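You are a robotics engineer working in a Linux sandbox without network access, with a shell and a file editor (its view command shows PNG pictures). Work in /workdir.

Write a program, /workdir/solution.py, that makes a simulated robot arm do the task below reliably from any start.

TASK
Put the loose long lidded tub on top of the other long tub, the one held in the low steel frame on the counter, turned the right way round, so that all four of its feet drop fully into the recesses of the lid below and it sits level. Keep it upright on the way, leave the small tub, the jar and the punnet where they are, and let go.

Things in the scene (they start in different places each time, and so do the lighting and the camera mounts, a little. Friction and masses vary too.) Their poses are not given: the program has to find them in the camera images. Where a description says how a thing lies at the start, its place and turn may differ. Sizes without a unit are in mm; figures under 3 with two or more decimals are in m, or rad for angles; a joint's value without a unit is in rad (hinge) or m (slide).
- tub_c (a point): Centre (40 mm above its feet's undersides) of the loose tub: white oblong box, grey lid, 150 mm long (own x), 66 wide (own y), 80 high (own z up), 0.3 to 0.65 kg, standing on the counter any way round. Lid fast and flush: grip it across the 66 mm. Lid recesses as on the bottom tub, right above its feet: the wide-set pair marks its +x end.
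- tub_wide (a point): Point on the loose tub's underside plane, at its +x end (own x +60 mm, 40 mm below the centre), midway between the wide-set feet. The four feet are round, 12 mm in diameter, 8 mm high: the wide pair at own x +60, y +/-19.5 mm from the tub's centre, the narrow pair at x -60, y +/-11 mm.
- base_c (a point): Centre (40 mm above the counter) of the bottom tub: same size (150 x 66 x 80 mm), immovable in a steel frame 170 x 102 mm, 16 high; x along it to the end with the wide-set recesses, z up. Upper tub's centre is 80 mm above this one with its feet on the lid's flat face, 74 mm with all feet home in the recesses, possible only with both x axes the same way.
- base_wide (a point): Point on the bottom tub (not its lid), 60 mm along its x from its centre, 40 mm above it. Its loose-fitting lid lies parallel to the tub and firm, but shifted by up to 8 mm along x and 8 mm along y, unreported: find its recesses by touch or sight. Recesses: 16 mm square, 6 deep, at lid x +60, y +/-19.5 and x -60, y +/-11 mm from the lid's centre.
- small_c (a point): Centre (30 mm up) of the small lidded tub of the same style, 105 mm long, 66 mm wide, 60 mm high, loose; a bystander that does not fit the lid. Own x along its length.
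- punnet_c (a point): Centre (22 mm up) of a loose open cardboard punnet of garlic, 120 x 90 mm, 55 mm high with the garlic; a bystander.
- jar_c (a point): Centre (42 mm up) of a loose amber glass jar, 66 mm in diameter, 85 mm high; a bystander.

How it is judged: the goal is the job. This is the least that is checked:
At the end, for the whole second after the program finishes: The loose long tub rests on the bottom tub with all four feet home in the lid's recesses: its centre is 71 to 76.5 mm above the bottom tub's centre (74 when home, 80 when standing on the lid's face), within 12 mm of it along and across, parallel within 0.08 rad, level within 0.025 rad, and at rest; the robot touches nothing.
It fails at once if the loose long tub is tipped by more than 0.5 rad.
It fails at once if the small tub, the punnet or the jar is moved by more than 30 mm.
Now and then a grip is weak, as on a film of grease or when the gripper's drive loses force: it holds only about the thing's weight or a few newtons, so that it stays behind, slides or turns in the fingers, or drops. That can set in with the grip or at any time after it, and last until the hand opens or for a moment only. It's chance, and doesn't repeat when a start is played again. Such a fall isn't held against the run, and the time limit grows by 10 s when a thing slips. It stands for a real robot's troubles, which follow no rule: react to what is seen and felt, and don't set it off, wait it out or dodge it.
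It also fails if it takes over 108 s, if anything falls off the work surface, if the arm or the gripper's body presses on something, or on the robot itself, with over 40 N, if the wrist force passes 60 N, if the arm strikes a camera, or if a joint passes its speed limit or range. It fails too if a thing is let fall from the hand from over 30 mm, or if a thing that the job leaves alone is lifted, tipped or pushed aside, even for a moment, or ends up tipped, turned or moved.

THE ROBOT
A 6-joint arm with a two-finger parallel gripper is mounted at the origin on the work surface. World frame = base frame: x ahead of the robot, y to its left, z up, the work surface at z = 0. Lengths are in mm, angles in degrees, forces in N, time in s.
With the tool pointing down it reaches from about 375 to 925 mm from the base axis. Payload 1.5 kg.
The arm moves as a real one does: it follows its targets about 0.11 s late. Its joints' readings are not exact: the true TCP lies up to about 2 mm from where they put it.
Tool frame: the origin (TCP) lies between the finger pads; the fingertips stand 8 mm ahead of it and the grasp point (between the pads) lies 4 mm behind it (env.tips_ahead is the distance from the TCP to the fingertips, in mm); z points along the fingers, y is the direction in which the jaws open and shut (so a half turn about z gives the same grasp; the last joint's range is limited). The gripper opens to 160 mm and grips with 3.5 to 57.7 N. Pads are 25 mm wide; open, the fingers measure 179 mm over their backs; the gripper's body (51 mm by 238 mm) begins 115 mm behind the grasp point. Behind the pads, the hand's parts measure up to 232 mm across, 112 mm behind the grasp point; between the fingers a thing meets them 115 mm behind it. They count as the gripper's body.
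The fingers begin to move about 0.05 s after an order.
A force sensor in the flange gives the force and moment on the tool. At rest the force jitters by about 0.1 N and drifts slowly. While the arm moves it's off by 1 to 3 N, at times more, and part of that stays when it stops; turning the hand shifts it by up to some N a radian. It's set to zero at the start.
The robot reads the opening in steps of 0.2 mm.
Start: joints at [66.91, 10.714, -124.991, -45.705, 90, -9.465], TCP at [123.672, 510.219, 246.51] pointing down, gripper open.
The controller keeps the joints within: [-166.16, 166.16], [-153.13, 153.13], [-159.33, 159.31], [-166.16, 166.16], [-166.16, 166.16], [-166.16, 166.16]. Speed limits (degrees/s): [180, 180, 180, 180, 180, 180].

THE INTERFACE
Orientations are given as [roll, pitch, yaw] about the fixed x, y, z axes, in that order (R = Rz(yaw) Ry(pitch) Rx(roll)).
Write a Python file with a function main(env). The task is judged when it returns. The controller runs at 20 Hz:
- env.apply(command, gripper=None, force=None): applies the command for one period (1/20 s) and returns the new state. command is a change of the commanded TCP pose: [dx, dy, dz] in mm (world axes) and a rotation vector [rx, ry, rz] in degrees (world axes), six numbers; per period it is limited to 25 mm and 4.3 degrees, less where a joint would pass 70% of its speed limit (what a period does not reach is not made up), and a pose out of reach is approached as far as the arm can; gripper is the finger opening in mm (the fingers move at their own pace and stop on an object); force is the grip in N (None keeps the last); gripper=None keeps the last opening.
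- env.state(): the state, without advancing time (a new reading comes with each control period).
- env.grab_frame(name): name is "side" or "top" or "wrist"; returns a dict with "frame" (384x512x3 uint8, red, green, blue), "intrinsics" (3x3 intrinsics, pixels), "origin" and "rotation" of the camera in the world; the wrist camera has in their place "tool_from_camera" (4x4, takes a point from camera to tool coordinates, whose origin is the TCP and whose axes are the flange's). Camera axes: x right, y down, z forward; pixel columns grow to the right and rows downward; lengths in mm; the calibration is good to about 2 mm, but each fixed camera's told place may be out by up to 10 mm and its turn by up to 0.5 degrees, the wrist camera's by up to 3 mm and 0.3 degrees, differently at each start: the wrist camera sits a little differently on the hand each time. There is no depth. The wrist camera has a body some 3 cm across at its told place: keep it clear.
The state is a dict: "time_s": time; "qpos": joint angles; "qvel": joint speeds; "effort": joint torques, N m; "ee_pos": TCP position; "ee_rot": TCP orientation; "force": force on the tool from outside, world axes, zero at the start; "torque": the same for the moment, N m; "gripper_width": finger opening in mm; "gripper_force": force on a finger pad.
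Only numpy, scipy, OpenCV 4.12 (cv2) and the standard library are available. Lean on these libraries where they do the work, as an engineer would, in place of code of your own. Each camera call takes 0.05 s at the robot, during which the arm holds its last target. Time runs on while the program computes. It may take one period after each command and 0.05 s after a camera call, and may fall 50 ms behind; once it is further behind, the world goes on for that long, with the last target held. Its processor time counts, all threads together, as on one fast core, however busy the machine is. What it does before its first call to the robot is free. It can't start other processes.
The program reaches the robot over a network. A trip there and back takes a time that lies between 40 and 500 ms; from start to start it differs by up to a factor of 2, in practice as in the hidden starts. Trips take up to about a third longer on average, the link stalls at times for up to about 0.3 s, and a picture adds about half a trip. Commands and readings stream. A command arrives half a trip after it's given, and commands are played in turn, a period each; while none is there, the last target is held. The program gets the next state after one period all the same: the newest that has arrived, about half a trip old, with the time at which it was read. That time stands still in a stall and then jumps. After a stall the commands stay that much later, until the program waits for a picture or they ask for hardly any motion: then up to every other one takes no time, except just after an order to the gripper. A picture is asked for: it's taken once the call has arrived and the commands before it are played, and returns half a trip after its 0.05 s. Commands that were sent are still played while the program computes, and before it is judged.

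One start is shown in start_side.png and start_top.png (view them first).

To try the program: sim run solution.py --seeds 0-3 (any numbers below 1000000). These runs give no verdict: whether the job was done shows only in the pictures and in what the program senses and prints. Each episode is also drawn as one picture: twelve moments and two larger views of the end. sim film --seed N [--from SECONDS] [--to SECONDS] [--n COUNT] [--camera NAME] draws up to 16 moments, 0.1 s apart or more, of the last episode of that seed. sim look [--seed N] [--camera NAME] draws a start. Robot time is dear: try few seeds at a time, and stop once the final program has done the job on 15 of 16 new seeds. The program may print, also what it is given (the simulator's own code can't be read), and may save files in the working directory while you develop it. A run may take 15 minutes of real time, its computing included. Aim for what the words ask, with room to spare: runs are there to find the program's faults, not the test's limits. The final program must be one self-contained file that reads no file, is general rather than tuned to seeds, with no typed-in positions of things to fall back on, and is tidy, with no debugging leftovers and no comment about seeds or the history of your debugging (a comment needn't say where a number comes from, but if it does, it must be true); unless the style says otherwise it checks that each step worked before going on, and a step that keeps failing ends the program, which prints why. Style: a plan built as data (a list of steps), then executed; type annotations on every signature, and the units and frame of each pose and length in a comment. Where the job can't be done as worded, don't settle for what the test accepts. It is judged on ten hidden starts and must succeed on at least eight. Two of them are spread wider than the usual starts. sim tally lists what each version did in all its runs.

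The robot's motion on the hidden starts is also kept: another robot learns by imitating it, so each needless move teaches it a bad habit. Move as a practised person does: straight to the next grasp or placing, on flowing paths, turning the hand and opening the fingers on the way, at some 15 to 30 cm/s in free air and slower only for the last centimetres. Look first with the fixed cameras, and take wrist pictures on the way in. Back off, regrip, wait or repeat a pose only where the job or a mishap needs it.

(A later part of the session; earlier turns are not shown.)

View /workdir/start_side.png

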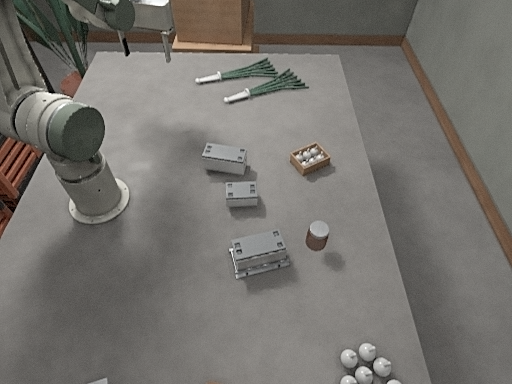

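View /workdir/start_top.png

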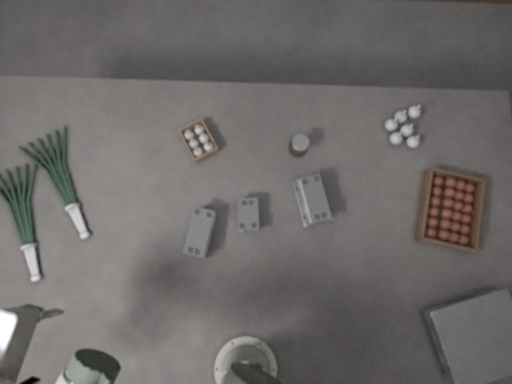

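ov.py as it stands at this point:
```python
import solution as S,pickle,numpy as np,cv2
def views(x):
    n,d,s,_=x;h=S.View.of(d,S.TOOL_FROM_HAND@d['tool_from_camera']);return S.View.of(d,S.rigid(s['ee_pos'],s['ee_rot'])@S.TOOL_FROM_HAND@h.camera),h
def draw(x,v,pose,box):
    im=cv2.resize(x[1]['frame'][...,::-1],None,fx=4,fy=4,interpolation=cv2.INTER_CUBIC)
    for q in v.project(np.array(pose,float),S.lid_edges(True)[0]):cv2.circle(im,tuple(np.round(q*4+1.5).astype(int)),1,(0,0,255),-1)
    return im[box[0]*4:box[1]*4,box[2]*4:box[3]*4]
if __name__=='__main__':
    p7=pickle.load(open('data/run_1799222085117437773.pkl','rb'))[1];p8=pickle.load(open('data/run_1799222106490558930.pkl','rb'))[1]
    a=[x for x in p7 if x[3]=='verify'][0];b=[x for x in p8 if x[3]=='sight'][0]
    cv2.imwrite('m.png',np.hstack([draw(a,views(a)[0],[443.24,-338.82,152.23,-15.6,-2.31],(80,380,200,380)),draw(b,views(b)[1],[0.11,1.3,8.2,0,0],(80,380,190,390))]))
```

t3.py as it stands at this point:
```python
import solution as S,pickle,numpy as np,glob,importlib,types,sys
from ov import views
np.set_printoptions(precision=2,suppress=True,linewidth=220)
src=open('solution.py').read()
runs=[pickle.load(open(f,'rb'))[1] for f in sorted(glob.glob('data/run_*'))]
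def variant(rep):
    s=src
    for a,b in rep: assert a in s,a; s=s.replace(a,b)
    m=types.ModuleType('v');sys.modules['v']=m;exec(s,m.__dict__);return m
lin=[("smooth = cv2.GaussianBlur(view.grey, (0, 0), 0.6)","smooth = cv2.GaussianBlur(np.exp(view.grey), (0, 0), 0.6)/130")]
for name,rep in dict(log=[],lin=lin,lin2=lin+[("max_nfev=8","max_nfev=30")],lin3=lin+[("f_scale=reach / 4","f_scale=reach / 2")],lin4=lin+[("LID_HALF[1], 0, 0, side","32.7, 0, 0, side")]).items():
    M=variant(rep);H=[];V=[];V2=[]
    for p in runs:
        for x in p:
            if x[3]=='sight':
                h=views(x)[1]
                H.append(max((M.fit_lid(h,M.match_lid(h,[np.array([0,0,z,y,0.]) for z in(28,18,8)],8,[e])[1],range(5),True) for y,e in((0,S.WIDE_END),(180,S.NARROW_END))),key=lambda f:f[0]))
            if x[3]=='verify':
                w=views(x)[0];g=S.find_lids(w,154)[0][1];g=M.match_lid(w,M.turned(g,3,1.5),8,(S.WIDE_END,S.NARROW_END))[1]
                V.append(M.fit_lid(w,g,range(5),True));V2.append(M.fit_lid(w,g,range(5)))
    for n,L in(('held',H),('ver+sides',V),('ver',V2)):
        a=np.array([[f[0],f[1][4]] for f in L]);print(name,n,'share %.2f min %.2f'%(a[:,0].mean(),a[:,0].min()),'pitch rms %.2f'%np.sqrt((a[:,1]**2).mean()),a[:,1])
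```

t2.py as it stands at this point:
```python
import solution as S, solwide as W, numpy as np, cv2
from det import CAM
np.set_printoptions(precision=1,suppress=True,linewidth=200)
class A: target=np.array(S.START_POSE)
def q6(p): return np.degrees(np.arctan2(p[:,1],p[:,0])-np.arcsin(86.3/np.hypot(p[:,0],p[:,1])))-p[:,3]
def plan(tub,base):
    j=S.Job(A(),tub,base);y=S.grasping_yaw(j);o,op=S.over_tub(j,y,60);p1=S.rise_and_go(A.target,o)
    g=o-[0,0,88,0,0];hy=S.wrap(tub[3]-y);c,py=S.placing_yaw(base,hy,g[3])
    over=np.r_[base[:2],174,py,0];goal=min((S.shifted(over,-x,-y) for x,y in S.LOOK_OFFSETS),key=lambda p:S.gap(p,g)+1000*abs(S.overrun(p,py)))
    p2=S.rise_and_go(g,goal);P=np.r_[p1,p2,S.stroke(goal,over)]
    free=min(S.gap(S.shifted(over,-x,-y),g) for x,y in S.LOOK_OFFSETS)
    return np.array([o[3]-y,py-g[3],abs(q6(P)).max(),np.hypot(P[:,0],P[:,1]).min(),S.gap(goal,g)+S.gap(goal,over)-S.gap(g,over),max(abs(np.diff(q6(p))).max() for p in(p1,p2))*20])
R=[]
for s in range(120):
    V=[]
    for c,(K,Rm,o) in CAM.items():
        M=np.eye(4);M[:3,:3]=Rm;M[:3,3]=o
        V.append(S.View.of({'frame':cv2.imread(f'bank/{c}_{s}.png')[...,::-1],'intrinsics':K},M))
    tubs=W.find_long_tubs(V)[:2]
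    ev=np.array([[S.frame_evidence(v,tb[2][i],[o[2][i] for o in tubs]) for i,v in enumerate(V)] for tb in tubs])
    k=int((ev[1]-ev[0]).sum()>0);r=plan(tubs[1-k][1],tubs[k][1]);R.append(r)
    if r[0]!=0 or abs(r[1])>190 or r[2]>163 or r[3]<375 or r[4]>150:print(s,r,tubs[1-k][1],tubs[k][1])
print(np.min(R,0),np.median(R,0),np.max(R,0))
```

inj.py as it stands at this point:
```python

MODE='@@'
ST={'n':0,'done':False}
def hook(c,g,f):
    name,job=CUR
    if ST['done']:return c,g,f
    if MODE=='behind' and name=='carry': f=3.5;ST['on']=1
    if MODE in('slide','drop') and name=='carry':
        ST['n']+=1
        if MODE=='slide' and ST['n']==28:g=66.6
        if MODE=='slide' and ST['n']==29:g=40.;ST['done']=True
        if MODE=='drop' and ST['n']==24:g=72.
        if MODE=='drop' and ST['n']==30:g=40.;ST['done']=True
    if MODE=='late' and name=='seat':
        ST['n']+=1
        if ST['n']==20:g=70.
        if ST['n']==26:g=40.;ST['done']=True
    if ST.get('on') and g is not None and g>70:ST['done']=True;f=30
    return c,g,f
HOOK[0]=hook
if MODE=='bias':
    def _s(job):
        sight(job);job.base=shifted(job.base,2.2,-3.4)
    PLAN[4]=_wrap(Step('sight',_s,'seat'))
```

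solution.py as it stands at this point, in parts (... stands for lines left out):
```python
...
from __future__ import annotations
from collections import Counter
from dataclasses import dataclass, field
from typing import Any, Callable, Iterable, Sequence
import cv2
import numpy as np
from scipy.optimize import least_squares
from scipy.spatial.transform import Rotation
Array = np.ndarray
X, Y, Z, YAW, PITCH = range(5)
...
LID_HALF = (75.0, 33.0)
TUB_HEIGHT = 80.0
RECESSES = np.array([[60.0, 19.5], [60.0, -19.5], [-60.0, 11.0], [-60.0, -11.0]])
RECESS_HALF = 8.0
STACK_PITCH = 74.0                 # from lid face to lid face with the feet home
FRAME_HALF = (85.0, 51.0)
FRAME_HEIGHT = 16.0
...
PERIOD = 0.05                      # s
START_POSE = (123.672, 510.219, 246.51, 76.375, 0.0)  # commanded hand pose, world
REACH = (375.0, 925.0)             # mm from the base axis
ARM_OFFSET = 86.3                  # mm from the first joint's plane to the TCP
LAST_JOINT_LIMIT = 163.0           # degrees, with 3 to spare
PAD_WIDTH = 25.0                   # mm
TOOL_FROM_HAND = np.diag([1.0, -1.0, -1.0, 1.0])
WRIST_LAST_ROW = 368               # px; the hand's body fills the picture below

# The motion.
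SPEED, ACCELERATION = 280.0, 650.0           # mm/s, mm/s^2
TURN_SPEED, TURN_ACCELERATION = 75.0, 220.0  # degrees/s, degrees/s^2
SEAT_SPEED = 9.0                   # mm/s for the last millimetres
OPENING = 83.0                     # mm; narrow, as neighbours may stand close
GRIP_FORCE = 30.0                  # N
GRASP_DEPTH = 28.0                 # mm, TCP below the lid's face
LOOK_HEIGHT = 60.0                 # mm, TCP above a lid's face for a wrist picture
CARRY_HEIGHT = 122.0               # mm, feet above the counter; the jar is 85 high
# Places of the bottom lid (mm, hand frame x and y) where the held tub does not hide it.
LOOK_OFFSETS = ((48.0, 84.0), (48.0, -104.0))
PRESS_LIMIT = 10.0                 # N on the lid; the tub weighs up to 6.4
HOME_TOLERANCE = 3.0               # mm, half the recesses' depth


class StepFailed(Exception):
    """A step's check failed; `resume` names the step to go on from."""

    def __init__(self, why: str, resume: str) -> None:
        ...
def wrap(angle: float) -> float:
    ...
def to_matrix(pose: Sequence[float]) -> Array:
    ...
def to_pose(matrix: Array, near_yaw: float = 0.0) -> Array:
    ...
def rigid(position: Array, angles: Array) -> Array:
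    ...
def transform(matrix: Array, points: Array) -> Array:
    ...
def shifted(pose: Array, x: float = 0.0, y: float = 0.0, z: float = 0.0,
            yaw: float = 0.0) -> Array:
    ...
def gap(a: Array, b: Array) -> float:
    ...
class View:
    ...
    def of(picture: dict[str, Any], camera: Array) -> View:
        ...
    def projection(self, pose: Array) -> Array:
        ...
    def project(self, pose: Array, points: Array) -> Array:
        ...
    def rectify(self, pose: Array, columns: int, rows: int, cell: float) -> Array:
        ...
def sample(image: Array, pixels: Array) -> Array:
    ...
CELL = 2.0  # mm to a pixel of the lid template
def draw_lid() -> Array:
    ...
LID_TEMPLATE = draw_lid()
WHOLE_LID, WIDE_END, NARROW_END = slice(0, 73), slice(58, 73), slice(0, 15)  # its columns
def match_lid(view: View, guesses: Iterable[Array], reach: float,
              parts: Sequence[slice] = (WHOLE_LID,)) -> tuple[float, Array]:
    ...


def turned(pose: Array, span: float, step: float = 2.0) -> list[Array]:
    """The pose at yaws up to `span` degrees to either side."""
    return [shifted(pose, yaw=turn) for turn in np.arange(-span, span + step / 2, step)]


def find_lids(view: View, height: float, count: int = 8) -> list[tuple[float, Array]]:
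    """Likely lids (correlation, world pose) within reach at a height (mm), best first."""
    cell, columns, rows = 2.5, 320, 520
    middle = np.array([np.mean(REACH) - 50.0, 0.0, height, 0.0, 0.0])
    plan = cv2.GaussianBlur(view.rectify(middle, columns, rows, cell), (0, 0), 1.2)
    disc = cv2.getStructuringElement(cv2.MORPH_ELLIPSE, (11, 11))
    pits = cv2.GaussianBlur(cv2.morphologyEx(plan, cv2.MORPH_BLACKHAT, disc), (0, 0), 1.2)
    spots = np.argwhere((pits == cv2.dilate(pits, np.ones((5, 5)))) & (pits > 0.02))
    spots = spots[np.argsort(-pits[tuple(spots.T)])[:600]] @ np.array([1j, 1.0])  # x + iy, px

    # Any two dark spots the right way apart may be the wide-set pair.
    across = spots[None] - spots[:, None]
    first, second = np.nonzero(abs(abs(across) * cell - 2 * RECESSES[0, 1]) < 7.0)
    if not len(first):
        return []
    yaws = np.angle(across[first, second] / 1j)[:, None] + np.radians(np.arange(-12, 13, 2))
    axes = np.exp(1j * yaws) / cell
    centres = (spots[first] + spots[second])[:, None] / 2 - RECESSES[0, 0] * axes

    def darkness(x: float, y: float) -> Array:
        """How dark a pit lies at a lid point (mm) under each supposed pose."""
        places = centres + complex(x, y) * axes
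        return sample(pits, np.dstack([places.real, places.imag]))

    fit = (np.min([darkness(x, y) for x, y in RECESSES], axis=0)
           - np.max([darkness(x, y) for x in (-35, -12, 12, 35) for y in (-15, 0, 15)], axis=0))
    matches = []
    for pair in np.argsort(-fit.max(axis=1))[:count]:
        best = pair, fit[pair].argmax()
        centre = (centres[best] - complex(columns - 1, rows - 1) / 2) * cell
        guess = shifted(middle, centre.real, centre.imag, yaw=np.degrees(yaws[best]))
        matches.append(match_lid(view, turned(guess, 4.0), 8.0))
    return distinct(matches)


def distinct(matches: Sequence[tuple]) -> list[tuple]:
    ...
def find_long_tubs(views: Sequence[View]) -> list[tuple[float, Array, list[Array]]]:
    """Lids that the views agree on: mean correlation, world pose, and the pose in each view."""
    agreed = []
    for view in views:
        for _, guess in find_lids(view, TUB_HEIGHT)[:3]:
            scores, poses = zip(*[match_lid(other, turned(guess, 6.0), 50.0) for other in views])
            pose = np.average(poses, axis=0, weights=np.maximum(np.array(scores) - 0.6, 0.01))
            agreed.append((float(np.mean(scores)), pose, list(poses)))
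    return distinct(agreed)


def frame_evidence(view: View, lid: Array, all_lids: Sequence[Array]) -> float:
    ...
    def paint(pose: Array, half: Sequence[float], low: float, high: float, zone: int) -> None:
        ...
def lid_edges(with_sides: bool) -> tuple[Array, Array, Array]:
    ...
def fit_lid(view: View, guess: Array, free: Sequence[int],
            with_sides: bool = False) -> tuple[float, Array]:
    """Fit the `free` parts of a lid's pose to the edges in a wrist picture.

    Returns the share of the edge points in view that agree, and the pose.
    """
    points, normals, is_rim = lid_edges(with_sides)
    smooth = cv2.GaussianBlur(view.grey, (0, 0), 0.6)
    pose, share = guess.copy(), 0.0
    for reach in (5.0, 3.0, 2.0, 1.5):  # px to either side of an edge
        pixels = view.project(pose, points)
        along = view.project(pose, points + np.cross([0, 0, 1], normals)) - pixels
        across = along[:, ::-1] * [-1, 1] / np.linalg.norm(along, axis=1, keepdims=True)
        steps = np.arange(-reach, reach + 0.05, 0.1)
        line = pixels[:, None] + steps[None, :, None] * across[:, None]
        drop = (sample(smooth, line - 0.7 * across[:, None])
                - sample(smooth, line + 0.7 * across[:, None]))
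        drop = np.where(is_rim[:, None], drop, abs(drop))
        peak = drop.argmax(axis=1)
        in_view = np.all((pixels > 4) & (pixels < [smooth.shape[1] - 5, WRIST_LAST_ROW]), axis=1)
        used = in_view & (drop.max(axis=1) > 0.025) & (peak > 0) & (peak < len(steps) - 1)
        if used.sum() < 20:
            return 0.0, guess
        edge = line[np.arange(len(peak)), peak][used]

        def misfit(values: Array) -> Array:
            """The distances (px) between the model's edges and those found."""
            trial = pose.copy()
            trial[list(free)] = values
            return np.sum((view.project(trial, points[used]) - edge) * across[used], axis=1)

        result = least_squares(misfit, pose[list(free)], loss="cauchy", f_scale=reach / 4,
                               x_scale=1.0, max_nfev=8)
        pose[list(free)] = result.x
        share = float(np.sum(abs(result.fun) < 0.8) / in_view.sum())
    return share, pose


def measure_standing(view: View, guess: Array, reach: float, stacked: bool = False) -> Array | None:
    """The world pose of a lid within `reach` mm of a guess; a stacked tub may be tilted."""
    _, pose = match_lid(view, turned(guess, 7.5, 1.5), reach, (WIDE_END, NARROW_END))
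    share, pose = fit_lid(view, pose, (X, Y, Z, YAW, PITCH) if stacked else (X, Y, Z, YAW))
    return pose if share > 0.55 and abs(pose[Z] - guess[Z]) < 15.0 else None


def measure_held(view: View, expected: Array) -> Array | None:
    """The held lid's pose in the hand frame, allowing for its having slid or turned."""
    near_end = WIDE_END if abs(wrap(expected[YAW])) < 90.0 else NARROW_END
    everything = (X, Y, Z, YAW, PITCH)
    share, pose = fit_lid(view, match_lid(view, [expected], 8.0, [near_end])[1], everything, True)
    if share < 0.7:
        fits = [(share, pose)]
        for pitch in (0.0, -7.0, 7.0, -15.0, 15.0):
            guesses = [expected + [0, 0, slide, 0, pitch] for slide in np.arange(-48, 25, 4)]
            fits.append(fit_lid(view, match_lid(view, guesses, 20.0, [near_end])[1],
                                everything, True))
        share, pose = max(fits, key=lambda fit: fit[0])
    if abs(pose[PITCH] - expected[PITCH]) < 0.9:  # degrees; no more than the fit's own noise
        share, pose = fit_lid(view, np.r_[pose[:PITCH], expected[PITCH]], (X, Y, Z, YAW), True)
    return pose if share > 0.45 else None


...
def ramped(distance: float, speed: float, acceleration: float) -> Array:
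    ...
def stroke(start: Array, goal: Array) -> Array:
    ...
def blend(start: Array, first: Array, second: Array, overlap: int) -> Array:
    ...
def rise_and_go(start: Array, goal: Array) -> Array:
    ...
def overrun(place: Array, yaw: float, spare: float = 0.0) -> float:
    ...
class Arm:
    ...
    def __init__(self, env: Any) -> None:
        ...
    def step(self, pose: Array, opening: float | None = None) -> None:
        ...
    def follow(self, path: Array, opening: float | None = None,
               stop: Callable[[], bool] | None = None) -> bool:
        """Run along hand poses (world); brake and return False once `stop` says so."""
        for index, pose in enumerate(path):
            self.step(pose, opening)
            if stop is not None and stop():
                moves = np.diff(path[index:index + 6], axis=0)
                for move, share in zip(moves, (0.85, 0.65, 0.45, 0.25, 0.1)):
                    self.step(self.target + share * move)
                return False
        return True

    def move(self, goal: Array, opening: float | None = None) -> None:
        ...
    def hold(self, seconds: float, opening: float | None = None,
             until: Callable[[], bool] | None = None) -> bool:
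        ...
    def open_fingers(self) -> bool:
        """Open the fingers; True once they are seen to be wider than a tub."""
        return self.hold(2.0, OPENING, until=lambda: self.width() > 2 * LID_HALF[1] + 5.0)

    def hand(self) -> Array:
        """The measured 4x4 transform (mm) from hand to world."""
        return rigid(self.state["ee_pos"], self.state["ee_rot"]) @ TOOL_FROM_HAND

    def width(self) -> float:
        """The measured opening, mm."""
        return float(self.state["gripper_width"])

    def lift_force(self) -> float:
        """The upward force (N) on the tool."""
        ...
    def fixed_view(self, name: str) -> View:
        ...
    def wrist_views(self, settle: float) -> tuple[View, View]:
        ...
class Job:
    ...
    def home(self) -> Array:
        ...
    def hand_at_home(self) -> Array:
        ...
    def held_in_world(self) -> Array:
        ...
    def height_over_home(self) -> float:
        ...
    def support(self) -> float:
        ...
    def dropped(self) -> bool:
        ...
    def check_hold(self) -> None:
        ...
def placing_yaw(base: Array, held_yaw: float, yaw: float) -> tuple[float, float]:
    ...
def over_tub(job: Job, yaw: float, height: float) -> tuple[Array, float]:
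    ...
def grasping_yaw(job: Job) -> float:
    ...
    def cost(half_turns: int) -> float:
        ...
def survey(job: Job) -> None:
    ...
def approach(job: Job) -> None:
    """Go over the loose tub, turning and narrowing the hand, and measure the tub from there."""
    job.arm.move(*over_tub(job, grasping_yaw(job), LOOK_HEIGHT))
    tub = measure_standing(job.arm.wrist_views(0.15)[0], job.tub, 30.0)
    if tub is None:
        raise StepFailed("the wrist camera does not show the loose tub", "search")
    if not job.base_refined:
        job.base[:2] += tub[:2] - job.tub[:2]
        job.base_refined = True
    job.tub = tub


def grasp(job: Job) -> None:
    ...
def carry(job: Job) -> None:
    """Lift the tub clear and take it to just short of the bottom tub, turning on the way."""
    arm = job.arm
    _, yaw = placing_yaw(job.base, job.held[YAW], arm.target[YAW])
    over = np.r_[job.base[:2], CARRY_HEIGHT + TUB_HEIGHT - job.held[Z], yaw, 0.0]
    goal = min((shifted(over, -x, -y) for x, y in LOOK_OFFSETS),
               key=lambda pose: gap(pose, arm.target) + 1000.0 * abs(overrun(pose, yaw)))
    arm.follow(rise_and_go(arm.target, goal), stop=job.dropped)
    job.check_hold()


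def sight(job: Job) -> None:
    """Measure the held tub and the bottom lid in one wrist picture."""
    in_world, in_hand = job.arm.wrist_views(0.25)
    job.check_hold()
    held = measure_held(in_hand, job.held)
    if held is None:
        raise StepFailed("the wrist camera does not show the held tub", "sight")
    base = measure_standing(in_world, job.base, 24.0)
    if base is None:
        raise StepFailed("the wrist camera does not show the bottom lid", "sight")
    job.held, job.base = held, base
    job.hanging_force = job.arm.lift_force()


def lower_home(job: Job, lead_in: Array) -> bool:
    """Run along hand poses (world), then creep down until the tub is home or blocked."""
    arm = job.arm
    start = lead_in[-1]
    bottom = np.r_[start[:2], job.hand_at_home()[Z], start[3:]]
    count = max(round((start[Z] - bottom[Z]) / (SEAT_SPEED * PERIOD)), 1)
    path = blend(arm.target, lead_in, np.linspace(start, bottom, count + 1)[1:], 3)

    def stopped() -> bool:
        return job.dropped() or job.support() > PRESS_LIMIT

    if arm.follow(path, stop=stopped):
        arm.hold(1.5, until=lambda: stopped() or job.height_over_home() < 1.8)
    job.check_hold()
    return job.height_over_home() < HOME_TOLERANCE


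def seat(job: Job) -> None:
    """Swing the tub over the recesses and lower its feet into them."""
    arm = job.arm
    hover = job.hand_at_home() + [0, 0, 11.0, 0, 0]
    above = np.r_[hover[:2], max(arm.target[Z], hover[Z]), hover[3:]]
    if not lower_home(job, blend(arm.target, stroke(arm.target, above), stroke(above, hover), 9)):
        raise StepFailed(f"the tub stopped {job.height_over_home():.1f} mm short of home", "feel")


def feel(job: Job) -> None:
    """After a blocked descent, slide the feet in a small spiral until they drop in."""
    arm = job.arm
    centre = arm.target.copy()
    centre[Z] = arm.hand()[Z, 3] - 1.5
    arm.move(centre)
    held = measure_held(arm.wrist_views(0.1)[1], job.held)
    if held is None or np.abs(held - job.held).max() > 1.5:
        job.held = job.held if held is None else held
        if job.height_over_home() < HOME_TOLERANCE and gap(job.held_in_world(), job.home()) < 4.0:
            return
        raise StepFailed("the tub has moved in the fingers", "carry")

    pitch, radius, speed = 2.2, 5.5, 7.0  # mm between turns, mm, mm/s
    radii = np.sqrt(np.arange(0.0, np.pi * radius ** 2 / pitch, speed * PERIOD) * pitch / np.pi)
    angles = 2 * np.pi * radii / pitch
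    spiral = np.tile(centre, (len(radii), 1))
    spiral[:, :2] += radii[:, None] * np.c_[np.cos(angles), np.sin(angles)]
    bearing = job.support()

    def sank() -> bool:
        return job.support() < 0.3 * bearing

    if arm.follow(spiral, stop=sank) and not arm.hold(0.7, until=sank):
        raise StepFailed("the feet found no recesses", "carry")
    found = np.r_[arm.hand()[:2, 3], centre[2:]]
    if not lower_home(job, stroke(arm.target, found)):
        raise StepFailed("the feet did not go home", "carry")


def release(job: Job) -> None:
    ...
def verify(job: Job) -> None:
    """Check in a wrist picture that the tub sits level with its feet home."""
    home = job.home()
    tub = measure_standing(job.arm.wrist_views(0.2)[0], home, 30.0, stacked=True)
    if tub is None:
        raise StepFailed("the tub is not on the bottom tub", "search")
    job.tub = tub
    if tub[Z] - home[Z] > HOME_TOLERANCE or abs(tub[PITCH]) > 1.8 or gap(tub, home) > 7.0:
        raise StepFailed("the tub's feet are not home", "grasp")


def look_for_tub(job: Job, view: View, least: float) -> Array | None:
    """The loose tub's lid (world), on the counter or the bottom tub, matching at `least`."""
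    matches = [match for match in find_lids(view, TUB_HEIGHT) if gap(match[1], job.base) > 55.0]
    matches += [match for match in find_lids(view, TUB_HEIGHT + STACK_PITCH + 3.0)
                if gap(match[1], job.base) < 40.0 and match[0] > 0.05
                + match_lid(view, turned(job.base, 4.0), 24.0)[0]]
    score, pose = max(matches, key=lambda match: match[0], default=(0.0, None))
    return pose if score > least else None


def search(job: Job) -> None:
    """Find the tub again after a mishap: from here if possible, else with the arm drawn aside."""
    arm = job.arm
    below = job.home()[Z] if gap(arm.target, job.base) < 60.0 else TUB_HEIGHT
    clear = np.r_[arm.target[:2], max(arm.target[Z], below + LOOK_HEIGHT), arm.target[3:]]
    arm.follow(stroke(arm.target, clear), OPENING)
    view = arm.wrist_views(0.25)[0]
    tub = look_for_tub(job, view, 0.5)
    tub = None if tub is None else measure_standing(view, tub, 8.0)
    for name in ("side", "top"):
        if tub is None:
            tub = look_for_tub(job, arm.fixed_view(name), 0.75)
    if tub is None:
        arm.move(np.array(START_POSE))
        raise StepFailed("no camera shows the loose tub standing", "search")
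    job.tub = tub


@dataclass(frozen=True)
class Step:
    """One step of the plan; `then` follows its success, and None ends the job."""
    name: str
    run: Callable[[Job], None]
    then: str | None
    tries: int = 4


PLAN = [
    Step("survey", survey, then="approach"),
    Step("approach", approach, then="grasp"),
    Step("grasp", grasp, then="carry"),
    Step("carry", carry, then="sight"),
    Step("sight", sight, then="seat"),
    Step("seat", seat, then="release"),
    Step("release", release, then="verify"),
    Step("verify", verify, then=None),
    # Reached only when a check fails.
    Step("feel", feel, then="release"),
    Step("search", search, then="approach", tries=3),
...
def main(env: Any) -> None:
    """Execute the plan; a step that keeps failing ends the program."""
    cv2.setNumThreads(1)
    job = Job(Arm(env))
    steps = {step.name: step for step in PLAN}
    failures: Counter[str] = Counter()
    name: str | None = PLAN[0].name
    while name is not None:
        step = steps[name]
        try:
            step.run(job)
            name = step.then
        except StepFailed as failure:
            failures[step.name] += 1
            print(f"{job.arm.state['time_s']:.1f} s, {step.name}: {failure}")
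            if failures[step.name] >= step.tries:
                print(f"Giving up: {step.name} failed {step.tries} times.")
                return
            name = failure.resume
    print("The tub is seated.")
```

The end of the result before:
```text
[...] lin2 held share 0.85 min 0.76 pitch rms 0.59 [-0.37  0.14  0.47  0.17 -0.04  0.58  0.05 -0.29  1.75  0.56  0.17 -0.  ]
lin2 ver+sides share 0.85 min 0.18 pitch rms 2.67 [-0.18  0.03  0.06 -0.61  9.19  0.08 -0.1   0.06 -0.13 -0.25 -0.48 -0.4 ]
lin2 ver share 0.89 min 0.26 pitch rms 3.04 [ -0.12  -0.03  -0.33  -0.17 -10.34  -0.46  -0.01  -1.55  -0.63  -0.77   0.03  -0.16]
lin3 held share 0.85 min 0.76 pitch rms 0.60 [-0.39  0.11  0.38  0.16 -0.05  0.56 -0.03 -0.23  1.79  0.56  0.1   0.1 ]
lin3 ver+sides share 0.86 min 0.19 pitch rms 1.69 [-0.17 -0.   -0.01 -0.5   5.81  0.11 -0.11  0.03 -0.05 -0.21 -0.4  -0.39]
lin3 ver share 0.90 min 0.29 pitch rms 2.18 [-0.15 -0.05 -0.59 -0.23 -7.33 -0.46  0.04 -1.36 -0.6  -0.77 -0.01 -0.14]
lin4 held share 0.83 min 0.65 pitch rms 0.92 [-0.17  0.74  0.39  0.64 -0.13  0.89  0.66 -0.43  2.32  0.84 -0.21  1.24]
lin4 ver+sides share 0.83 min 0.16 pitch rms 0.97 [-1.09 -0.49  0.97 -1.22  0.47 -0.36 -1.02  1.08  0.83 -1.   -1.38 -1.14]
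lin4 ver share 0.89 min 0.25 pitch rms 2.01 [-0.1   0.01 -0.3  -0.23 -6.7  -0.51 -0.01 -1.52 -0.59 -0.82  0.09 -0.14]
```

```bash
cd /workdir; python3 - <<'E'
s=open('solution.py').read()
s=s.replace('''    smooth = cv2.GaussianBlur(view.grey, (0, 0), 0.6)
''','''    face = np.median(sample(view.grey, view.project(guess, points - 3.0 * normals)[None]))
    smooth = cv2.GaussianBlur(np.exp(view.grey - face), (0, 0), 0.6)
''').replace("f_scale=reach / 4","f_scale=reach / 3")
open('solution.py','w').write(s)
E
cat > t4.py <<'E'
import solution as S,pickle,numpy as np,glob,cv2
from ov import *
np.set_printoptions(precision=2,suppress=True,linewidth=220)
runs=[pickle.load(open(f,'rb'))[1] for f in sorted(glob.glob('data/run_*'))]
si=[x for p in runs for x in p if x[3]=='sight'];ve=[x for p in runs for x in p if x[3]=='verify']
x=si[8];h=views(x)[1]
for pi in(-2,0,2):
    f=S.fit_lid(h,S.match_lid(h,[np.array([0,0,30,180,pi])],8,[S.NARROW_END])[1],range(5),True);print(f)
a=draw(x,h,f[1],(80,380,190,390))
y=ve[4];w=views(y)[0];print(S.find_lids(w,154),y[2]['ee_pos'])
cv2.imwrite('m.png',np.hstack([a,draw(y,w,S.find_lids(w,154)[0][1],(80,380,190,390))]))
E
python3 t4.py
```

View /workdir/m.png

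```text
(0.8990825688073395, array([  1.69,   1.28,  31.07, 180.14,  -0.29]))
(0.908256880733945, array([  1.69,   1.26,  31.01, 180.15,  -0.3 ]))
(0.7786885245901639, array([  1.8 ,   0.89,  29.43, 180.59,   1.77]))
[(0.5677347183227539, array([472.51,  86.34, 154.  ,  32.78,   0.  ])), (0.5553423762321472, array([527.11, -57.  , 154.  ,  15.13,   0.  ])), (0.530391275882721, array([ 562.75, -627.77,  154.  , -174.63,    0.  ])), (0.49739477038383484, array([ 541.43, -367.45,  154.  , -173.6 ,    0.  ])), (0.4879515767097473, array([ 530.07, -228.89,  154.  , -177.6 ,    0.  ]))] [523.46 -47.27 194.71]
```

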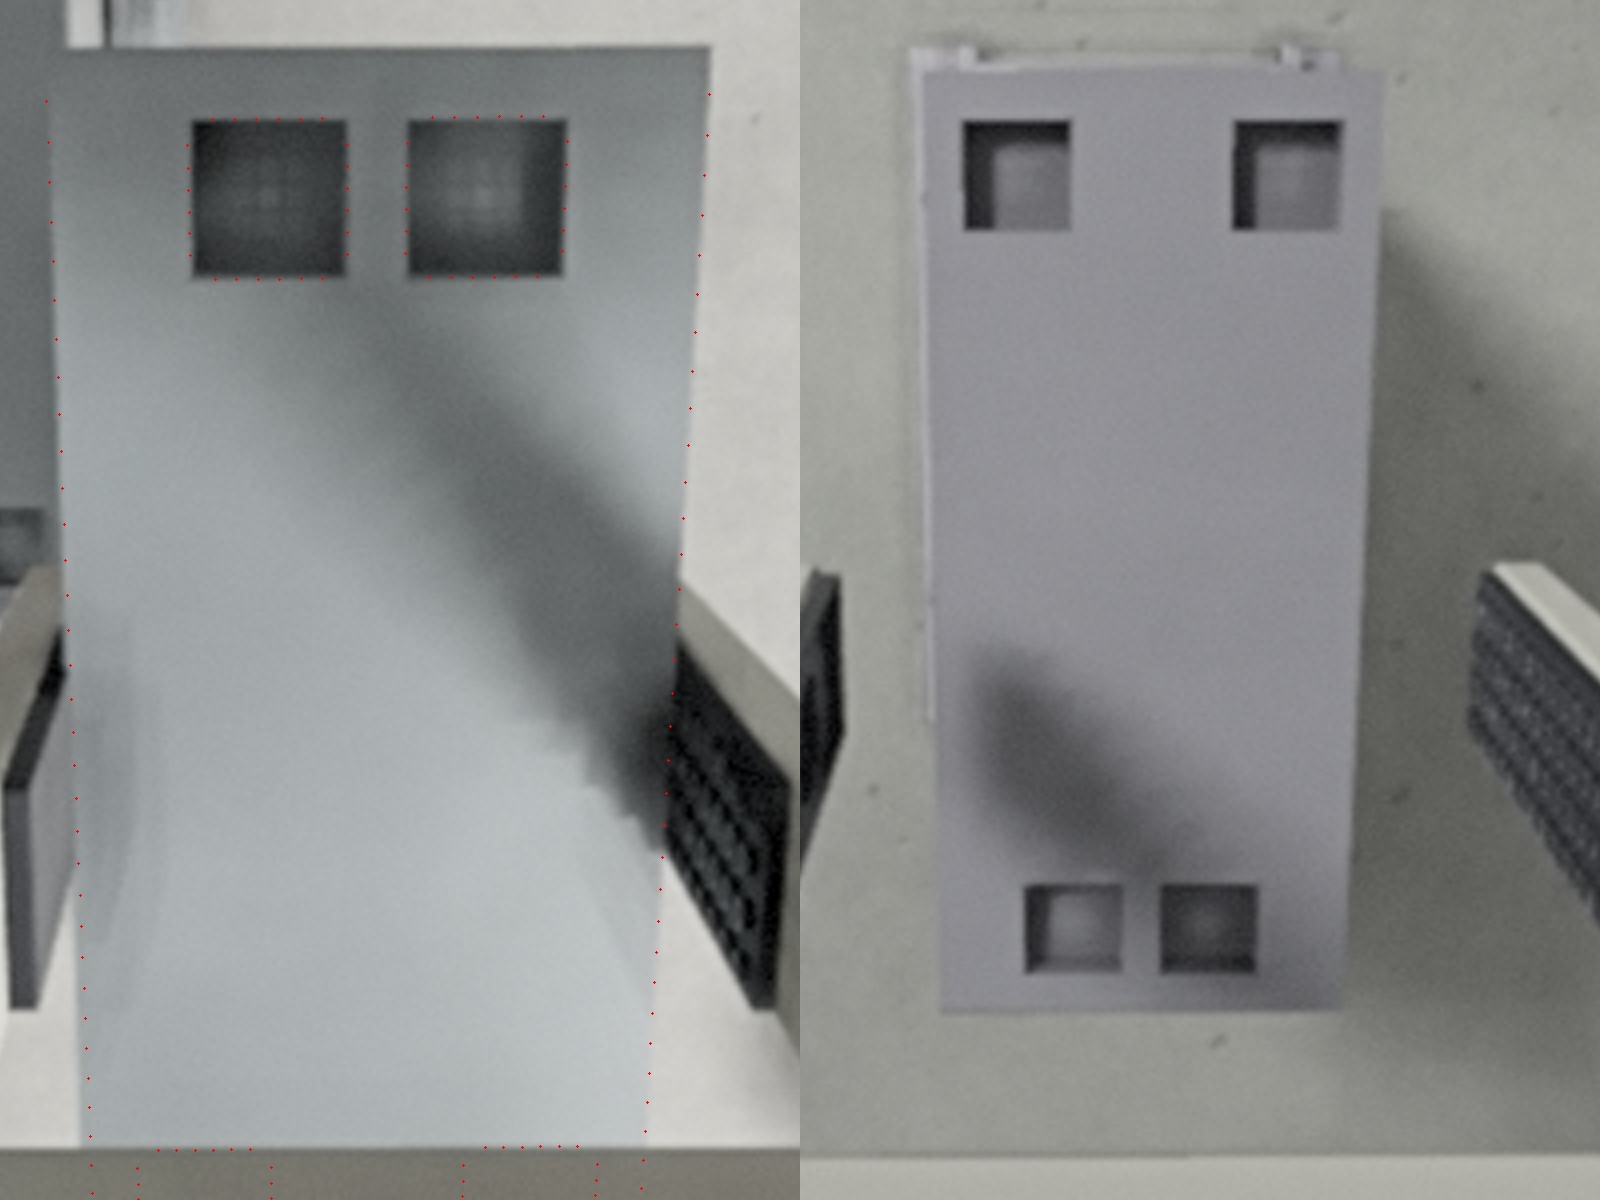

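```bash
cd /workdir; python3 - <<'E'
s=open('solution.py').read()
def rep(a,b):
    global s
    assert s.count(a)==1,(s.count(a),a); s=s.replace(a,b)
def between(a,b,new):
    global s
    i=s.index(a);j=s.index(b,i);s=s[:i]+new+s[j:]
rep("WRIST_LAST_ROW = 368","WRIST_LAST_ROW = 356")
rep("GRIP_FORCE = 30.0                  # N","GRIP_FORCE = 22.0                  # N; the tub slides in the pads before the wrist is overloaded")
rep("CARRY_HEIGHT = 122.0","CARRY_HEIGHT = 114.0")
rep("280.0, 650.0","275.0, 650.0");rep("75.0, 220.0","70.0, 220.0")
between("def measure_standing","def measure_held",'''def measure_standing(view: View, guess: Array, stacked: bool = False) -> Array | None:
    """The world pose of a lid near a guess, from the wrist; a stacked tub may be tilted."""
    _, pose = match_lid(view, turned(guess, 7.5, 1.5), 28.0, (WIDE_END, NARROW_END))
    share, pose = fit_lid(view, pose, (X, Y, Z, YAW, PITCH) if stacked else (X, Y, Z, YAW), stacked)
    return pose if share > 0.55 and abs(pose[Z] - guess[Z]) < 15.0 else None


''')
rep("job.tub, 30.0)","job.tub)");rep("job.base, 24.0)\n    if base","job.base)\n    if base");rep("home, 30.0, stacked","home, stacked")
rep('''        share = float(np.sum(abs(result.fun) < 0.8) / in_view.sum())''','''        share = float(np.sum(abs(result.fun) < 0.8) / max(in_view.sum(), 80))''')
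rep("def find_lids(view: View, height: float, count: int = 8)","def find_lids(view: View)")
rep('"""Likely lids (correlation, world pose) within reach at a height (mm), best first."""','"""Likely lids (correlation, world pose) of long tubs within the arm\'s reach, best first."""')
rep("0.0, height, 0.0, 0.0])","0.0, TUB_HEIGHT, 0.0, 0.0])");rep("[:count]:","[:8]:");rep("find_lids(view, TUB_HEIGHT)[:3]","find_lids(view)[:3]")
rep('''    def width(self)''','''    def resync(self) -> None:
        """At rest in free air, correct the record if the controller has cut a move short."""
        error = to_pose(self.hand(), self.target[YAW]) - self.target
        if np.linalg.norm(error[:3]) > 2.5:
            self.target[:3] += error[:3]
        if abs(error[YAW]) > 0.3:
            self.target[YAW] += error[YAW]

    def width(self)''')
rep('''job.tub)
    if tub is None:
        raise StepFailed("the wrist camera does not show the loose''','''job.tub)
    job.arm.resync()
    if tub is None:
        raise StepFailed("the wrist camera does not show the loose''')
rep('''wrist_views(0.25)
    job.check_hold()''','''wrist_views(0.25)
    job.arm.resync()
    job.check_hold()''')
between("def carry","def sight",'''def sighting_pose(over: Array, offset: tuple[float, float]) -> Array:
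    """A reachable hand pose (world) with the point `over` (world) near `offset` (mm, hand)."""
    x, y = offset
    skew = overrun(shifted(over, -x, -y), over[YAW])
    wider = np.sign(y) * RECESSES[0, 0] * abs(np.sin(np.radians(skew)))
    pose = shifted(shifted(over, yaw=skew), -x, -y - wider)
    pose[:2] *= max(1.0, (REACH[0] + 3.0) / np.linalg.norm(pose[:2]))
    pose[YAW] += overrun(pose, pose[YAW])
    return pose


def carry(job: Job) -> None:
    """Lift the tub clear and take it to just short of the bottom tub, turning on the way."""
    arm = job.arm
    _, yaw = placing_yaw(job.base, job.held[YAW], arm.target[YAW])
    over = np.r_[job.base[:2], CARRY_HEIGHT + TUB_HEIGHT - job.held[Z], yaw, 0.0]

    def cost(offset: tuple[float, float]) -> float:
        """The way (mm) to a sighting pose, with a charge for its being off the ideal one."""
        pose = sighting_pose(over, offset)
        return gap(pose, arm.target) + 4.0 * gap(shifted(pose, *offset), over)

    goal = sighting_pose(over, min(LOOK_OFFSETS, key=cost))
    arm.follow(rise_and_go(arm.target, goal), stop=job.dropped)
    job.check_hold()


''')
between("def lower_home","def feel",'''def lower_home(job: Job, lead_in: Array) -> bool:
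    """Run along hand poses (world), then creep down until the tub is home or blocked."""
    arm = job.arm
    home = job.hand_at_home()[Z]

    def stopped() -> bool:
        return job.dropped() or job.support() > PRESS_LIMIT

    creep = np.array([0.0, 0.0, SEAT_SPEED * PERIOD, 0.0, 0.0])
    onset = lead_in[-1] - np.arange(1, 4)[:, None] * creep
    if arm.follow(blend(arm.target, lead_in, onset, 3), stop=stopped, brake=False):
        for _ in range(round(4.0 / PERIOD)):
            height = job.height_over_home()
            if stopped() or height < 1.8:
                break
            # The readings come late, so the command stays within LEASH of what they confirm.
            pose = arm.target - creep
            pose[Z] = min(arm.target[Z], max(pose[Z], home + np.clip(height - LEASH, 0.0, LEASH)))
            arm.step(pose)
    job.check_hold()
    return job.height_over_home() < HOME_TOLERANCE


def seat(job: Job) -> None:
    """Swing the tub over the recesses and lower its feet into them."""
    arm = job.arm
    hover = job.hand_at_home() + [0, 0, 12.5, 0, 0]
    if arm.target[Z] > hover[Z] + 5.0:
        above = np.r_[hover[:2], arm.target[Z], hover[3:]]
        swing = blend(arm.target, stroke(arm.target, above), stroke(above, hover), 8)
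    else:  # the tub has slid and hangs low
        swing = rise_and_go(arm.target, hover)
    if not lower_home(job, swing):
        raise StepFailed(f"the tub stopped {job.height_over_home():.1f} mm short of home", "feel")


''')
rep("HOME_TOLERANCE =","LEASH = 3.5                        # mm that a command may lead the arm near the lid\nHOME_TOLERANCE =")
rep('''               stop: Callable[[], bool] | None = None) -> bool:
        """Run along hand poses (world); brake and return False once `stop` says so."""''','''               stop: Callable[[], bool] | None = None, brake: bool = False) -> bool:
        """Run along hand poses (world); False if `stop` ended it, gently if `brake` is set."""''')
rep("path[index:index + 6], axis=0)","path[index:index + 6], axis=0) if brake else []")
rep("stop=stopped, brake=False)","stop=stopped)");rep("stop=job.dropped)","stop=job.dropped, brake=True)")
rep('''    centre[Z] = arm.hand()[Z, 3] - 1.5
    arm.move(centre)
    held = measure_held(arm.wrist_views(0.1)[1]''','''    centre[Z] = arm.hand()[Z, 3] - 1.2
    arm.follow(np.linspace(arm.target, centre, 4)[1:])
    held = measure_held(arm.wrist_views(0.2)[1]''')
rep("    bearing = job.support()\n","    bearing = max(job.support(), 5.0)  # N\n")
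rep('''    if tub[Z] - home[Z] > HOME_TOLERANCE or abs(tub[PITCH]) > 1.8 or gap(tub, home) > 7.0:
''','''    higher_end = tub[Z] + RECESSES[0, 0] * abs(np.sin(np.radians(tub[PITCH])))
    if higher_end - home[Z] > HOME_TOLERANCE + 0.5 or gap(tub, home) > 8.0:
''')
between("def look_for_tub","@dataclass(frozen","""def look_for_tub(job: Job) -> Array | None:
    \"\"\"The loose tub's lid (world): first where it may have been left, then anywhere.\"\"\"
    arm = job.arm
    view = arm.wrist_views(0.25)[0]
    below = np.r_[arm.target[:2], TUB_HEIGHT, arm.target[YAW] + job.held[YAW], 0.0]
    for guess, stacked in ((job.tub, False), (below, False), (job.home(), True)):
        tub = measure_standing(view, guess, stacked)
        if tub is not None and np.linalg.norm((tub - job.base)[:3]) > 55.0:
            return tub
    for name in ("side", "top"):
        for score, tub in find_lids(arm.fixed_view(name)):
            if score > 0.75 and gap(tub, job.base) > 55.0:
                return tub
    return None


def search(job: Job) -> None:
    \"\"\"Find the tub again after a mishap, drawing the arm aside if it is in the way.\"\"\"
    arm = job.arm
    lid = job.home()[Z] if gap(arm.target, job.base) < 60.0 else TUB_HEIGHT
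    arm.move(np.r_[arm.target[:2], max(arm.target[Z], lid + LOOK_HEIGHT), arm.target[3:]], OPENING)
    tub = look_for_tub(job)
    if tub is None:
        back = np.array(START_POSE) - arm.target
        aside = arm.target + back * min(1.0, 300.0 / max(np.linalg.norm(back[:2]), 1.0))
        aside[:2] *= max(1.0, (REACH[0] + 40.0) / np.linalg.norm(aside[:2]))
        arm.move(aside)
        raise StepFailed("no camera shows the loose tub standing", "search")
    job.tub = tub


""")
rep('then="approach", tries=3)','then="approach")')
rep("    tries: int = 4\n","")
rep("step.tries:","TRIES:");rep("{step.tries}","{TRIES}")
rep("\n\nPLAN = [","\n\nTRIES = 4  # failures of one step that end the program\nPLAN = [")
open('solution.py','w').write(s)
m=open('mk.py').read().replace(",st.tries","");open('mk.py','w').write(m)
t=open('t2.py').read()
t=t.replace("goal=min((S.shifted(over,-x,-y) for x,y in S.LOOK_OFFSETS),key=lambda p:S.gap(p,g)+1000*abs(S.overrun(p,py)))","goal=S.sighting_pose(over,min(S.LOOK_OFFSETS,key=lambda f:S.gap(S.sighting_pose(over,f),g)+4*S.gap(S.shifted(S.sighting_pose(over,f),*f),over)))").replace("*20])","*20,goal[3]-py])").replace("r[4]>150","r[4]>130 or r[6]!=0")
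open('t2.py','w').write(t)
open('/workdir/solwide.py','w').write(s.replace('50.0) for other','76.0) for other'))
i=open('inj.py').read()
i=i.replace("if MODE=='behind' and name=='carry': f=3.5;ST['on']=1","if MODE=='behind' and name=='carry':\n        ST['n']+=1\n        if ST['n']==1:g=68.\n        if ST['n']==11:g=40.;ST['done']=True")
i=i.replace("if MODE=='late' and","if MODE=='late2' and name=='seat':\n        ST['n']+=1\n        if ST['n']==16:g=70.\n        if ST['n']==70:g=40.;ST['done']=True\n    if MODE=='late' and")
i+='''
if MODE=='perch':
    def _s(job):
        if not ST['done']:
            ST['done']=True;g=job.hand_at_home();g=shifted(g,5,-4,6.5,2);job.arm.move(np.r_[g[:2],job.arm.target[2],g[3:]]);job.arm.move(g);job.arm.hold(.4)
        else: seat(job)
    PLAN[5]=_wrap(Step('seat',_s,'release'))
'''
open('inj.py','w').write(i)
E
python3 t2.py; for m in bias:7 behind:11 late:10 perch:12; do sed "s/@@/${m%:*}/" inj.py > i2.py; python3 mk.py i2.py; echo "== $m"; sim run dbg.py --seeds ${m#*:}; done; python3 mk.py; sim run dbg.py --seeds 28,22,29
```

```text
7 [   0.  -192.5  159.8  414.3   21.3   61.2    0. ] [522.4   8.6  80.  176.1   0. ] [ 444.7 -341.3   80.   -16.4    0. ]
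19 [  0.   42.2 163.  411.2   1.2  48.8  -8.3] [ 414.7 -316.    80.   -69.3    0. ] [528.2  41.9  80.  -27.1   0. ]
24 [  0.  157.9 163.  409.7   1.3  58.   -2.3] [ 556.8  -50.7   80.  -159.9    0. ] [471.7 313.3  80.   -2.    0. ]
28 [ 12.9 155.3 163.  412.3 101.2  67.4   0. ] [ 625.3 -148.1   80.   163.1    0. ] [587.   -6.   80.  -28.8   0. ]
29 [  0.  187.7 163.  409.8   5.5  61.9  -7.2] [ 547.7 -148.7   80.   159.4    0. ] [602.5 174.   80.  -12.9   0. ]
47 [  0.  133.3 163.  409.7   1.4  59.1  -6.8] [ 585.3 -264.3   80.  -155.4    0. ] [569.3  89.4  80.  -22.2   0. ]
57 [  0.  213.6 163.  412.2   3.   59.   -0.4] [ 621.7 -282.6   80.   135.9    0. ] [601.  265.2  80.  -10.5   0. ]
59 [   0.  -201.9  161.7  524.8    5.2  103.3    0. ] [ 513.4  403.9   80.  -167.7    0. ] [520.2  86.8  80.   -9.6   0. ]
68 [  4.3 145.4 163.  458.8  10.3  81.7   0. ] [ 443.   301.    80.  -142.3    0. ] [509.9  -2.7  80.    7.3   0. ]
84 [   0.  -201.7  130.1  522.4    0.6   53.3    0. ] [ 538.3  376.9   80.  -137.7    0. ] [ 499.6 -285.5   80.    20.6    0. ]
85 [  6.5 159.6 163.  474.5  97.   66.7   0. ] [ 637.6  113.5   80.  -167.1    0. ] [491.3 256.1  80.   -1.    0. ]
92 [   0.  -110.8  103.5  384.3  136.9   69.6    0. ] [596.7  53.4  80.  100.4   0. ] [441.  140.4  80.  -10.5   0. ]
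100 [  4.7 129.2 163.  477.6   6.3  92.4   0. ] [ 590.9  161.8   80.  -160.5    0. ] [ 447.9 -270.4   80.   -26.6    0. ]
[   0.  -201.9    9.5  378.     0.     8.7   -8.3] [  0.    2.7  83.9 413.1  10.8  59.5   0. ] [ 12.9 213.6 163.  524.8 136.9 104.    0. ]
== bias:7
seed 7: ran (21.22 s, 0.07 s of it while the program computed)
  peaks (forces smoothed over 0.04 s; joint_speed as a share of its limit): {'wrist_N': 15.77, 'joint_speed': 0.34}
  printed:
      0.9 survey   q6   -9 [512.55  21.26  80.   176.42   0.  ] [ 441.84 -333.07   80.    -14.93    0.  ]
        fit 0.99 [515.34  19.7   80.94 176.19   0.  ]
      4.6 approach q6   -4 track [-0.32  0.45  0.2   0.05 -0.01]
        fit 0.92 [  -0.79    1.08   27.78 -179.93   -0.25]
        fit 0.91 [  -0.79    1.07   27.64 -179.92    0.  ]
        fit 1.00 [ 444.69 -337.5    80.56  -15.59    0.  ]
     11.0 sight    q6  159 track [-0.36  0.56 -0.3   0.02 -0.06]
     13.4 seat     q6  149 h 6.77 sup 11.4 dF [-2.72  1.57 11.44]
    13.4 s, seat: the tub stopped 6.8 mm short of home
        fit 0.94 [  -0.78    1.11   27.91 -179.89   -0.14]
        fit 0.93 [  -0.79    1.11   27.83 -179.87    0.  ]
     17.7 feel     q6  149 h 1.67 sup 0.3 dF [  3.52  -0.55 -14.32]
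        fit 0.92 [ 443.26 -339.22  156.02  -15.48    0.11]
     19.8 verify   q6  149 err [-3.11  1.36  1.46  0.11  0.11]
    The tub is seated.
    /workdir/data/run_1799222360318331462.pkl
seed 7 drawn, picture: /workdir/pics/film_16_7.png
1 run
== behind:11
seed 11: ran (21.87 s, 0.07 s of it while the program computed)
  peaks (forces smoothed over 0.04 s; joint_speed as a share of its limit): {'wrist_N': 6.47, 'joint_speed': 0.26}
  printed:
      0.7 survey   q6   -9 [ 563.43 -306.79   80.    -73.96    0.  ] [575.67 243.58  80.   -26.57   0.  ]
        fit 0.99 [ 570.58 -310.02   79.39  -73.91    0.  ]
      5.6 approach q6 -142 track [-0.11  1.06 -0.22  0.07 -0.05]
    8.4 s, carry: the tub slipped out of the fingers
        fit 0.97 [ 572.48 -309.57   79.98  -73.73    0.  ]
      9.1 search   q6 -143 [ 572.48 -309.57   79.98  -73.73    0.  ] [582.82 240.35  80.   -26.57   0.  ]
        fit 0.99 [ 571.81 -309.48   79.63  -73.77    0.  ]
     10.3 approach q6 -142 track [ 0.12 -0.41  0.15 -0.03  0.03]
        fit 0.86 [   0.36   -0.49   27.45 -179.8    -0.05]
        fit 0.87 [   0.37   -0.49   27.42 -179.8     0.  ]
        fit 0.97 [586.44 240.61  80.18 -26.97   0.  ]
     15.6 sight    q6 -150 track [ 0.06 -0.56 -0.01 -0.04  0.01]
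     18.4 seat     q6 -138 h 1.78 sup -0.2 dF [-0.32 -0.21  0.04]
        fit 0.90 [586.39 241.14 153.55 -26.97   0.34]
     20.4 verify   q6 -138 err [-0.28  0.45 -0.63  0.01  0.34]
    The tub is seated.
    /workdir/data/run_1799222370642311326.pkl
seed 11 drawn, picture: /workdir/pics/film_17_11.png
1 run
== late:10
seed 10: ran (15.52 s, 0.07 s of it while the program computed)
  peaks (forces smoothed over 0.04 s; joint_speed as a share of its limit): {'wrist_N': 31.01, 'joint_speed': 0.29}
  printed:
      0.9 survey   q6   -9 [467.96  82.1   80.   -40.27   0.  ] [ 467.76 -308.3    80.    -20.43    0.  ]
        fit 0.99 [473.82  74.2   78.85 -40.71   0.  ]
      4.3 approach q6   40 track [-0.13  0.28  0.25  0.03 -0.02]
        fit 0.79 [-1.24  2.26 27.53  0.14  0.11]
        fit 0.79 [-1.23  2.24 27.47  0.16  0.  ]
        fit 0.98 [ 473.44 -315.57   78.64  -20.03    0.  ]
      9.2 sight    q6  -13 track [-0.18  0.76 -0.16  0.06  0.04]
     11.2 seat     q6  -22 h 10.44 sup 10.8 dF [-2.39  2.46 11.17]
    11.2 s, seat: the tub stopped 10.4 mm short of home
        fit 0.81 [-4.02  2.32 17.67  0.35 -0.08]
        fit 0.81 [-4.03  2.33 17.71  0.33  0.  ]
     12.1 feel     q6  -22 h 0.58 sup 8.7 dF [ 4.27 -2.76 -3.33]
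        fit 0.85 [ 472.28 -315.18  153.28  -19.82   -0.49]
     14.1 verify   q6  -22 err [-1.22 -0.03  0.64  0.21 -0.49]
    The tub is seated.
    /workdir/data/run_1799222377840647705.pkl
seed 10 drawn, picture: /workdir/pics/film_18_10.png
1 run
== perch:12
seed 12: ran (23.27 s, 0.07 s of it while the program computed)
  peaks (forces smoothed over 0.04 s; joint_speed as a share of its limit): {'wrist_N': 8.11, 'joint_speed': 0.43}
  printed:
      0.9 survey   q6   -9 [577.56 -78.95  80.   -61.7    0.  ] [ 474.15 -212.45   80.    -18.43    0.  ]
        fit 1.00 [585.31 -85.51  82.44 -61.66   0.  ]
      5.1 approach q6   45 track [-0.37  0.69 -0.09  0.05  0.03]
        fit 0.75 [-0.78  0.64 27.56  0.13 -0.24]
        fit 0.75 [-0.79  0.65 27.56  0.08  0.  ]
        fit 0.97 [ 481.05 -218.16   80.74  -18.45    0.  ]
      9.3 sight    q6   -5 track [-0.18  0.37  0.    0.02  0.02]
     11.4 seat     q6  -18 h 7.66 sup 12.4 dF [-2.71  1.79 12.28]
        fit 0.93 [ 486.14 -224.06  162.69  -16.42   -0.61]
     13.4 verify   q6  -18 err [ 6.69 -3.99  7.94  2.03 -0.61]
    13.4 s, verify: the tub's feet are not home
        fit 0.89 [-0.76  0.69 27.22 -0.05 -0.47]
        fit 0.89 [-0.76  0.69 27.2  -0.04 -0.61]
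        fit 0.98 [ 481.09 -218.27   82.68  -18.29    0.  ]
     17.0 sight    q6  -26 track [ 0.1   0.21 -0.1   0.02  0.01]
     19.7 seat     q6  -16 h 1.48 sup 0.2 dF [0.05 0.11 0.36]
        fit 0.96 [ 481.57 -218.47  156.87  -18.32   -0.61]
     21.8 verify   q6  -16 err [ 0.51 -0.04  0.2  -0.02 -0.61]
    The tub is seated.
    /workdir/data/run_1799222388628170611.pkl
seed 12 drawn, picture: /workdir/pics/film_19_12.png
1 run
seed 28: ran (29.54 s, 0.07 s of it while the program computed)
  peaks (forces smoothed over 0.04 s; joint_speed as a share of its limit): {'wrist_N': 3.06, 'joint_speed': 0.32}
  printed:
      0.7 survey   q6   -9 [ 628.5  -129.74   80.    165.91    0.  ] [584.69  13.35  80.   -26.57   0.  ]
        fit 0.98 [ 629.29 -136.59   80.08  165.37    0.  ]
      5.5 approach q6  163 track [-0.81  0.17 -1.29 -0.01 -0.14]
    9.2 s, grasp: no firm grip: 71 mm, 20 N
        fit 1.00 [ 629.28 -137.91   79.46  165.54    0.  ]
     10.8 search   q6  163 [ 629.28 -137.91   79.46  165.54    0.  ] [585.49   6.51  80.   -26.57   0.  ]
        fit 0.99 [ 629.07 -137.85   79.52  165.52    0.  ]
     11.5 approach q6  163 track [-0.1   0.01 -0.07 -0.   -0.02]
    15.4 s, grasp: no firm grip: 71 mm, 20 N
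        fit 1.00 [ 629.16 -138.94   79.43  165.65    0.  ]
     17.1 search   q6  163 [ 629.16 -138.94   79.43  165.65    0.  ] [585.49   6.51  80.   -26.57   0.  ]
        fit 1.00 [ 629.15 -139.03   79.57  165.62    0.  ]
     17.8 approach q6  163 track [-0.09 -0.08 -0.03 -0.01 -0.02]
    21.7 s, grasp: no firm grip: 71 mm, 20 N
        fit 1.00 [ 628.99 -140.15   79.51  165.71    0.  ]
     23.3 search   q6  163 [ 628.99 -140.15   79.51  165.71    0.  ] [585.49   6.51  80.   -26.57   0.  ]
        fit 1.00 [ 628.9  -140.54   79.59  165.71    0.  ]
     24.1 approach q6  163 track [-0.05  0.65 -0.28  0.05 -0.04]
    28.0 s, grasp: no firm grip: 71 mm, 20 N
    Giving up: grasp failed 4 times.
    /workdir/data/run_1799222402979027425.pkl
seed 22: ran (16.74 s, 0.07 s of it while the program computed)
  peaks (forces smoothed over 0.04 s; joint_speed as a share of its limit): {'wrist_N': 9.49, 'joint_speed': 0.58}
  printed:
      0.9 survey   q6   -9 [ 529.65  271.51   80.   -118.3     0.  ] [ 384.42 -212.23   80.      9.13    0.  ]
        fit 0.97 [ 534.43  268.78   80.97 -118.88    0.  ]
      5.1 approach q6  137 track [-0.05 -0.05 -0.14 -0.01 -0.02]
        fit 0.88 [ 1.25 -0.05 25.91  0.1  -0.18]
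        fit 0.86 [ 1.24 -0.06 25.98  0.1   0.  ]
        fit 0.66 [ 391.11 -212.88   78.42    8.86    0.  ]
     10.6 sight    q6  -43 track [ 0.01 -0.24  0.26 -0.03 -0.02]
     13.3 seat     q6  -49 h 1.62 sup 3.6 dF [-1.93  0.55  3.83]
        fit 0.93 [ 393.25 -214.47  154.62    8.86   -0.54]
     15.3 verify   q6  -49 err [ 1.87 -1.89  2.19 -0.01 -0.54]
    The tub is seated.
    /workdir/data/run_1799222397166632738.pkl
seed 29: ran (17.47 s, 0.07 s of it while the program computed)
  peaks (forces smoothed over 0.04 s; joint_speed as a share of its limit): {'wrist_N': 8.17, 'joint_speed': 0.34}
  printed:
      0.8 survey   q6   -9 [ 547.85 -130.52   80.    159.57    0.  ] [600.56 195.71  80.   -13.04   0.  ]
        fit 0.95 [ 549.81 -132.     81.62  159.91    0.  ]
      5.0 approach q6   -2 track [-0.19  0.42  0.16  0.03 -0.  ]
        fit 0.88 [  -1.14    0.06   27.92 -180.03    0.09]
        fit 0.91 [  -1.14    0.07   27.97 -180.03    0.  ]
        fit 0.97 [606.38 193.84  81.82 -13.08   0.  ]
     11.2 sight    q6 -163 track [-0.8  -0.17 -0.41 -0.02 -0.09]
     14.0 seat     q6 -157 h 1.65 sup 0.7 dF [-0.21  0.4   0.27]
        fit 0.78 [606.66 193.64 156.01 -13.13   0.1 ]
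     16.0 verify   q6 -157 err [ 0.32 -0.12  0.19 -0.05  0.1 ]
    The tub is seated.
    /workdir/data/run_1799222397513200796.pkl
seed 22 drawn, picture: /workdir/pics/film_22_22.png
seed 28 drawn, picture: /workdir/pics/film_22_28.png
seed 29 drawn, picture: /workdir/pics/film_22_29.png
3 run
```

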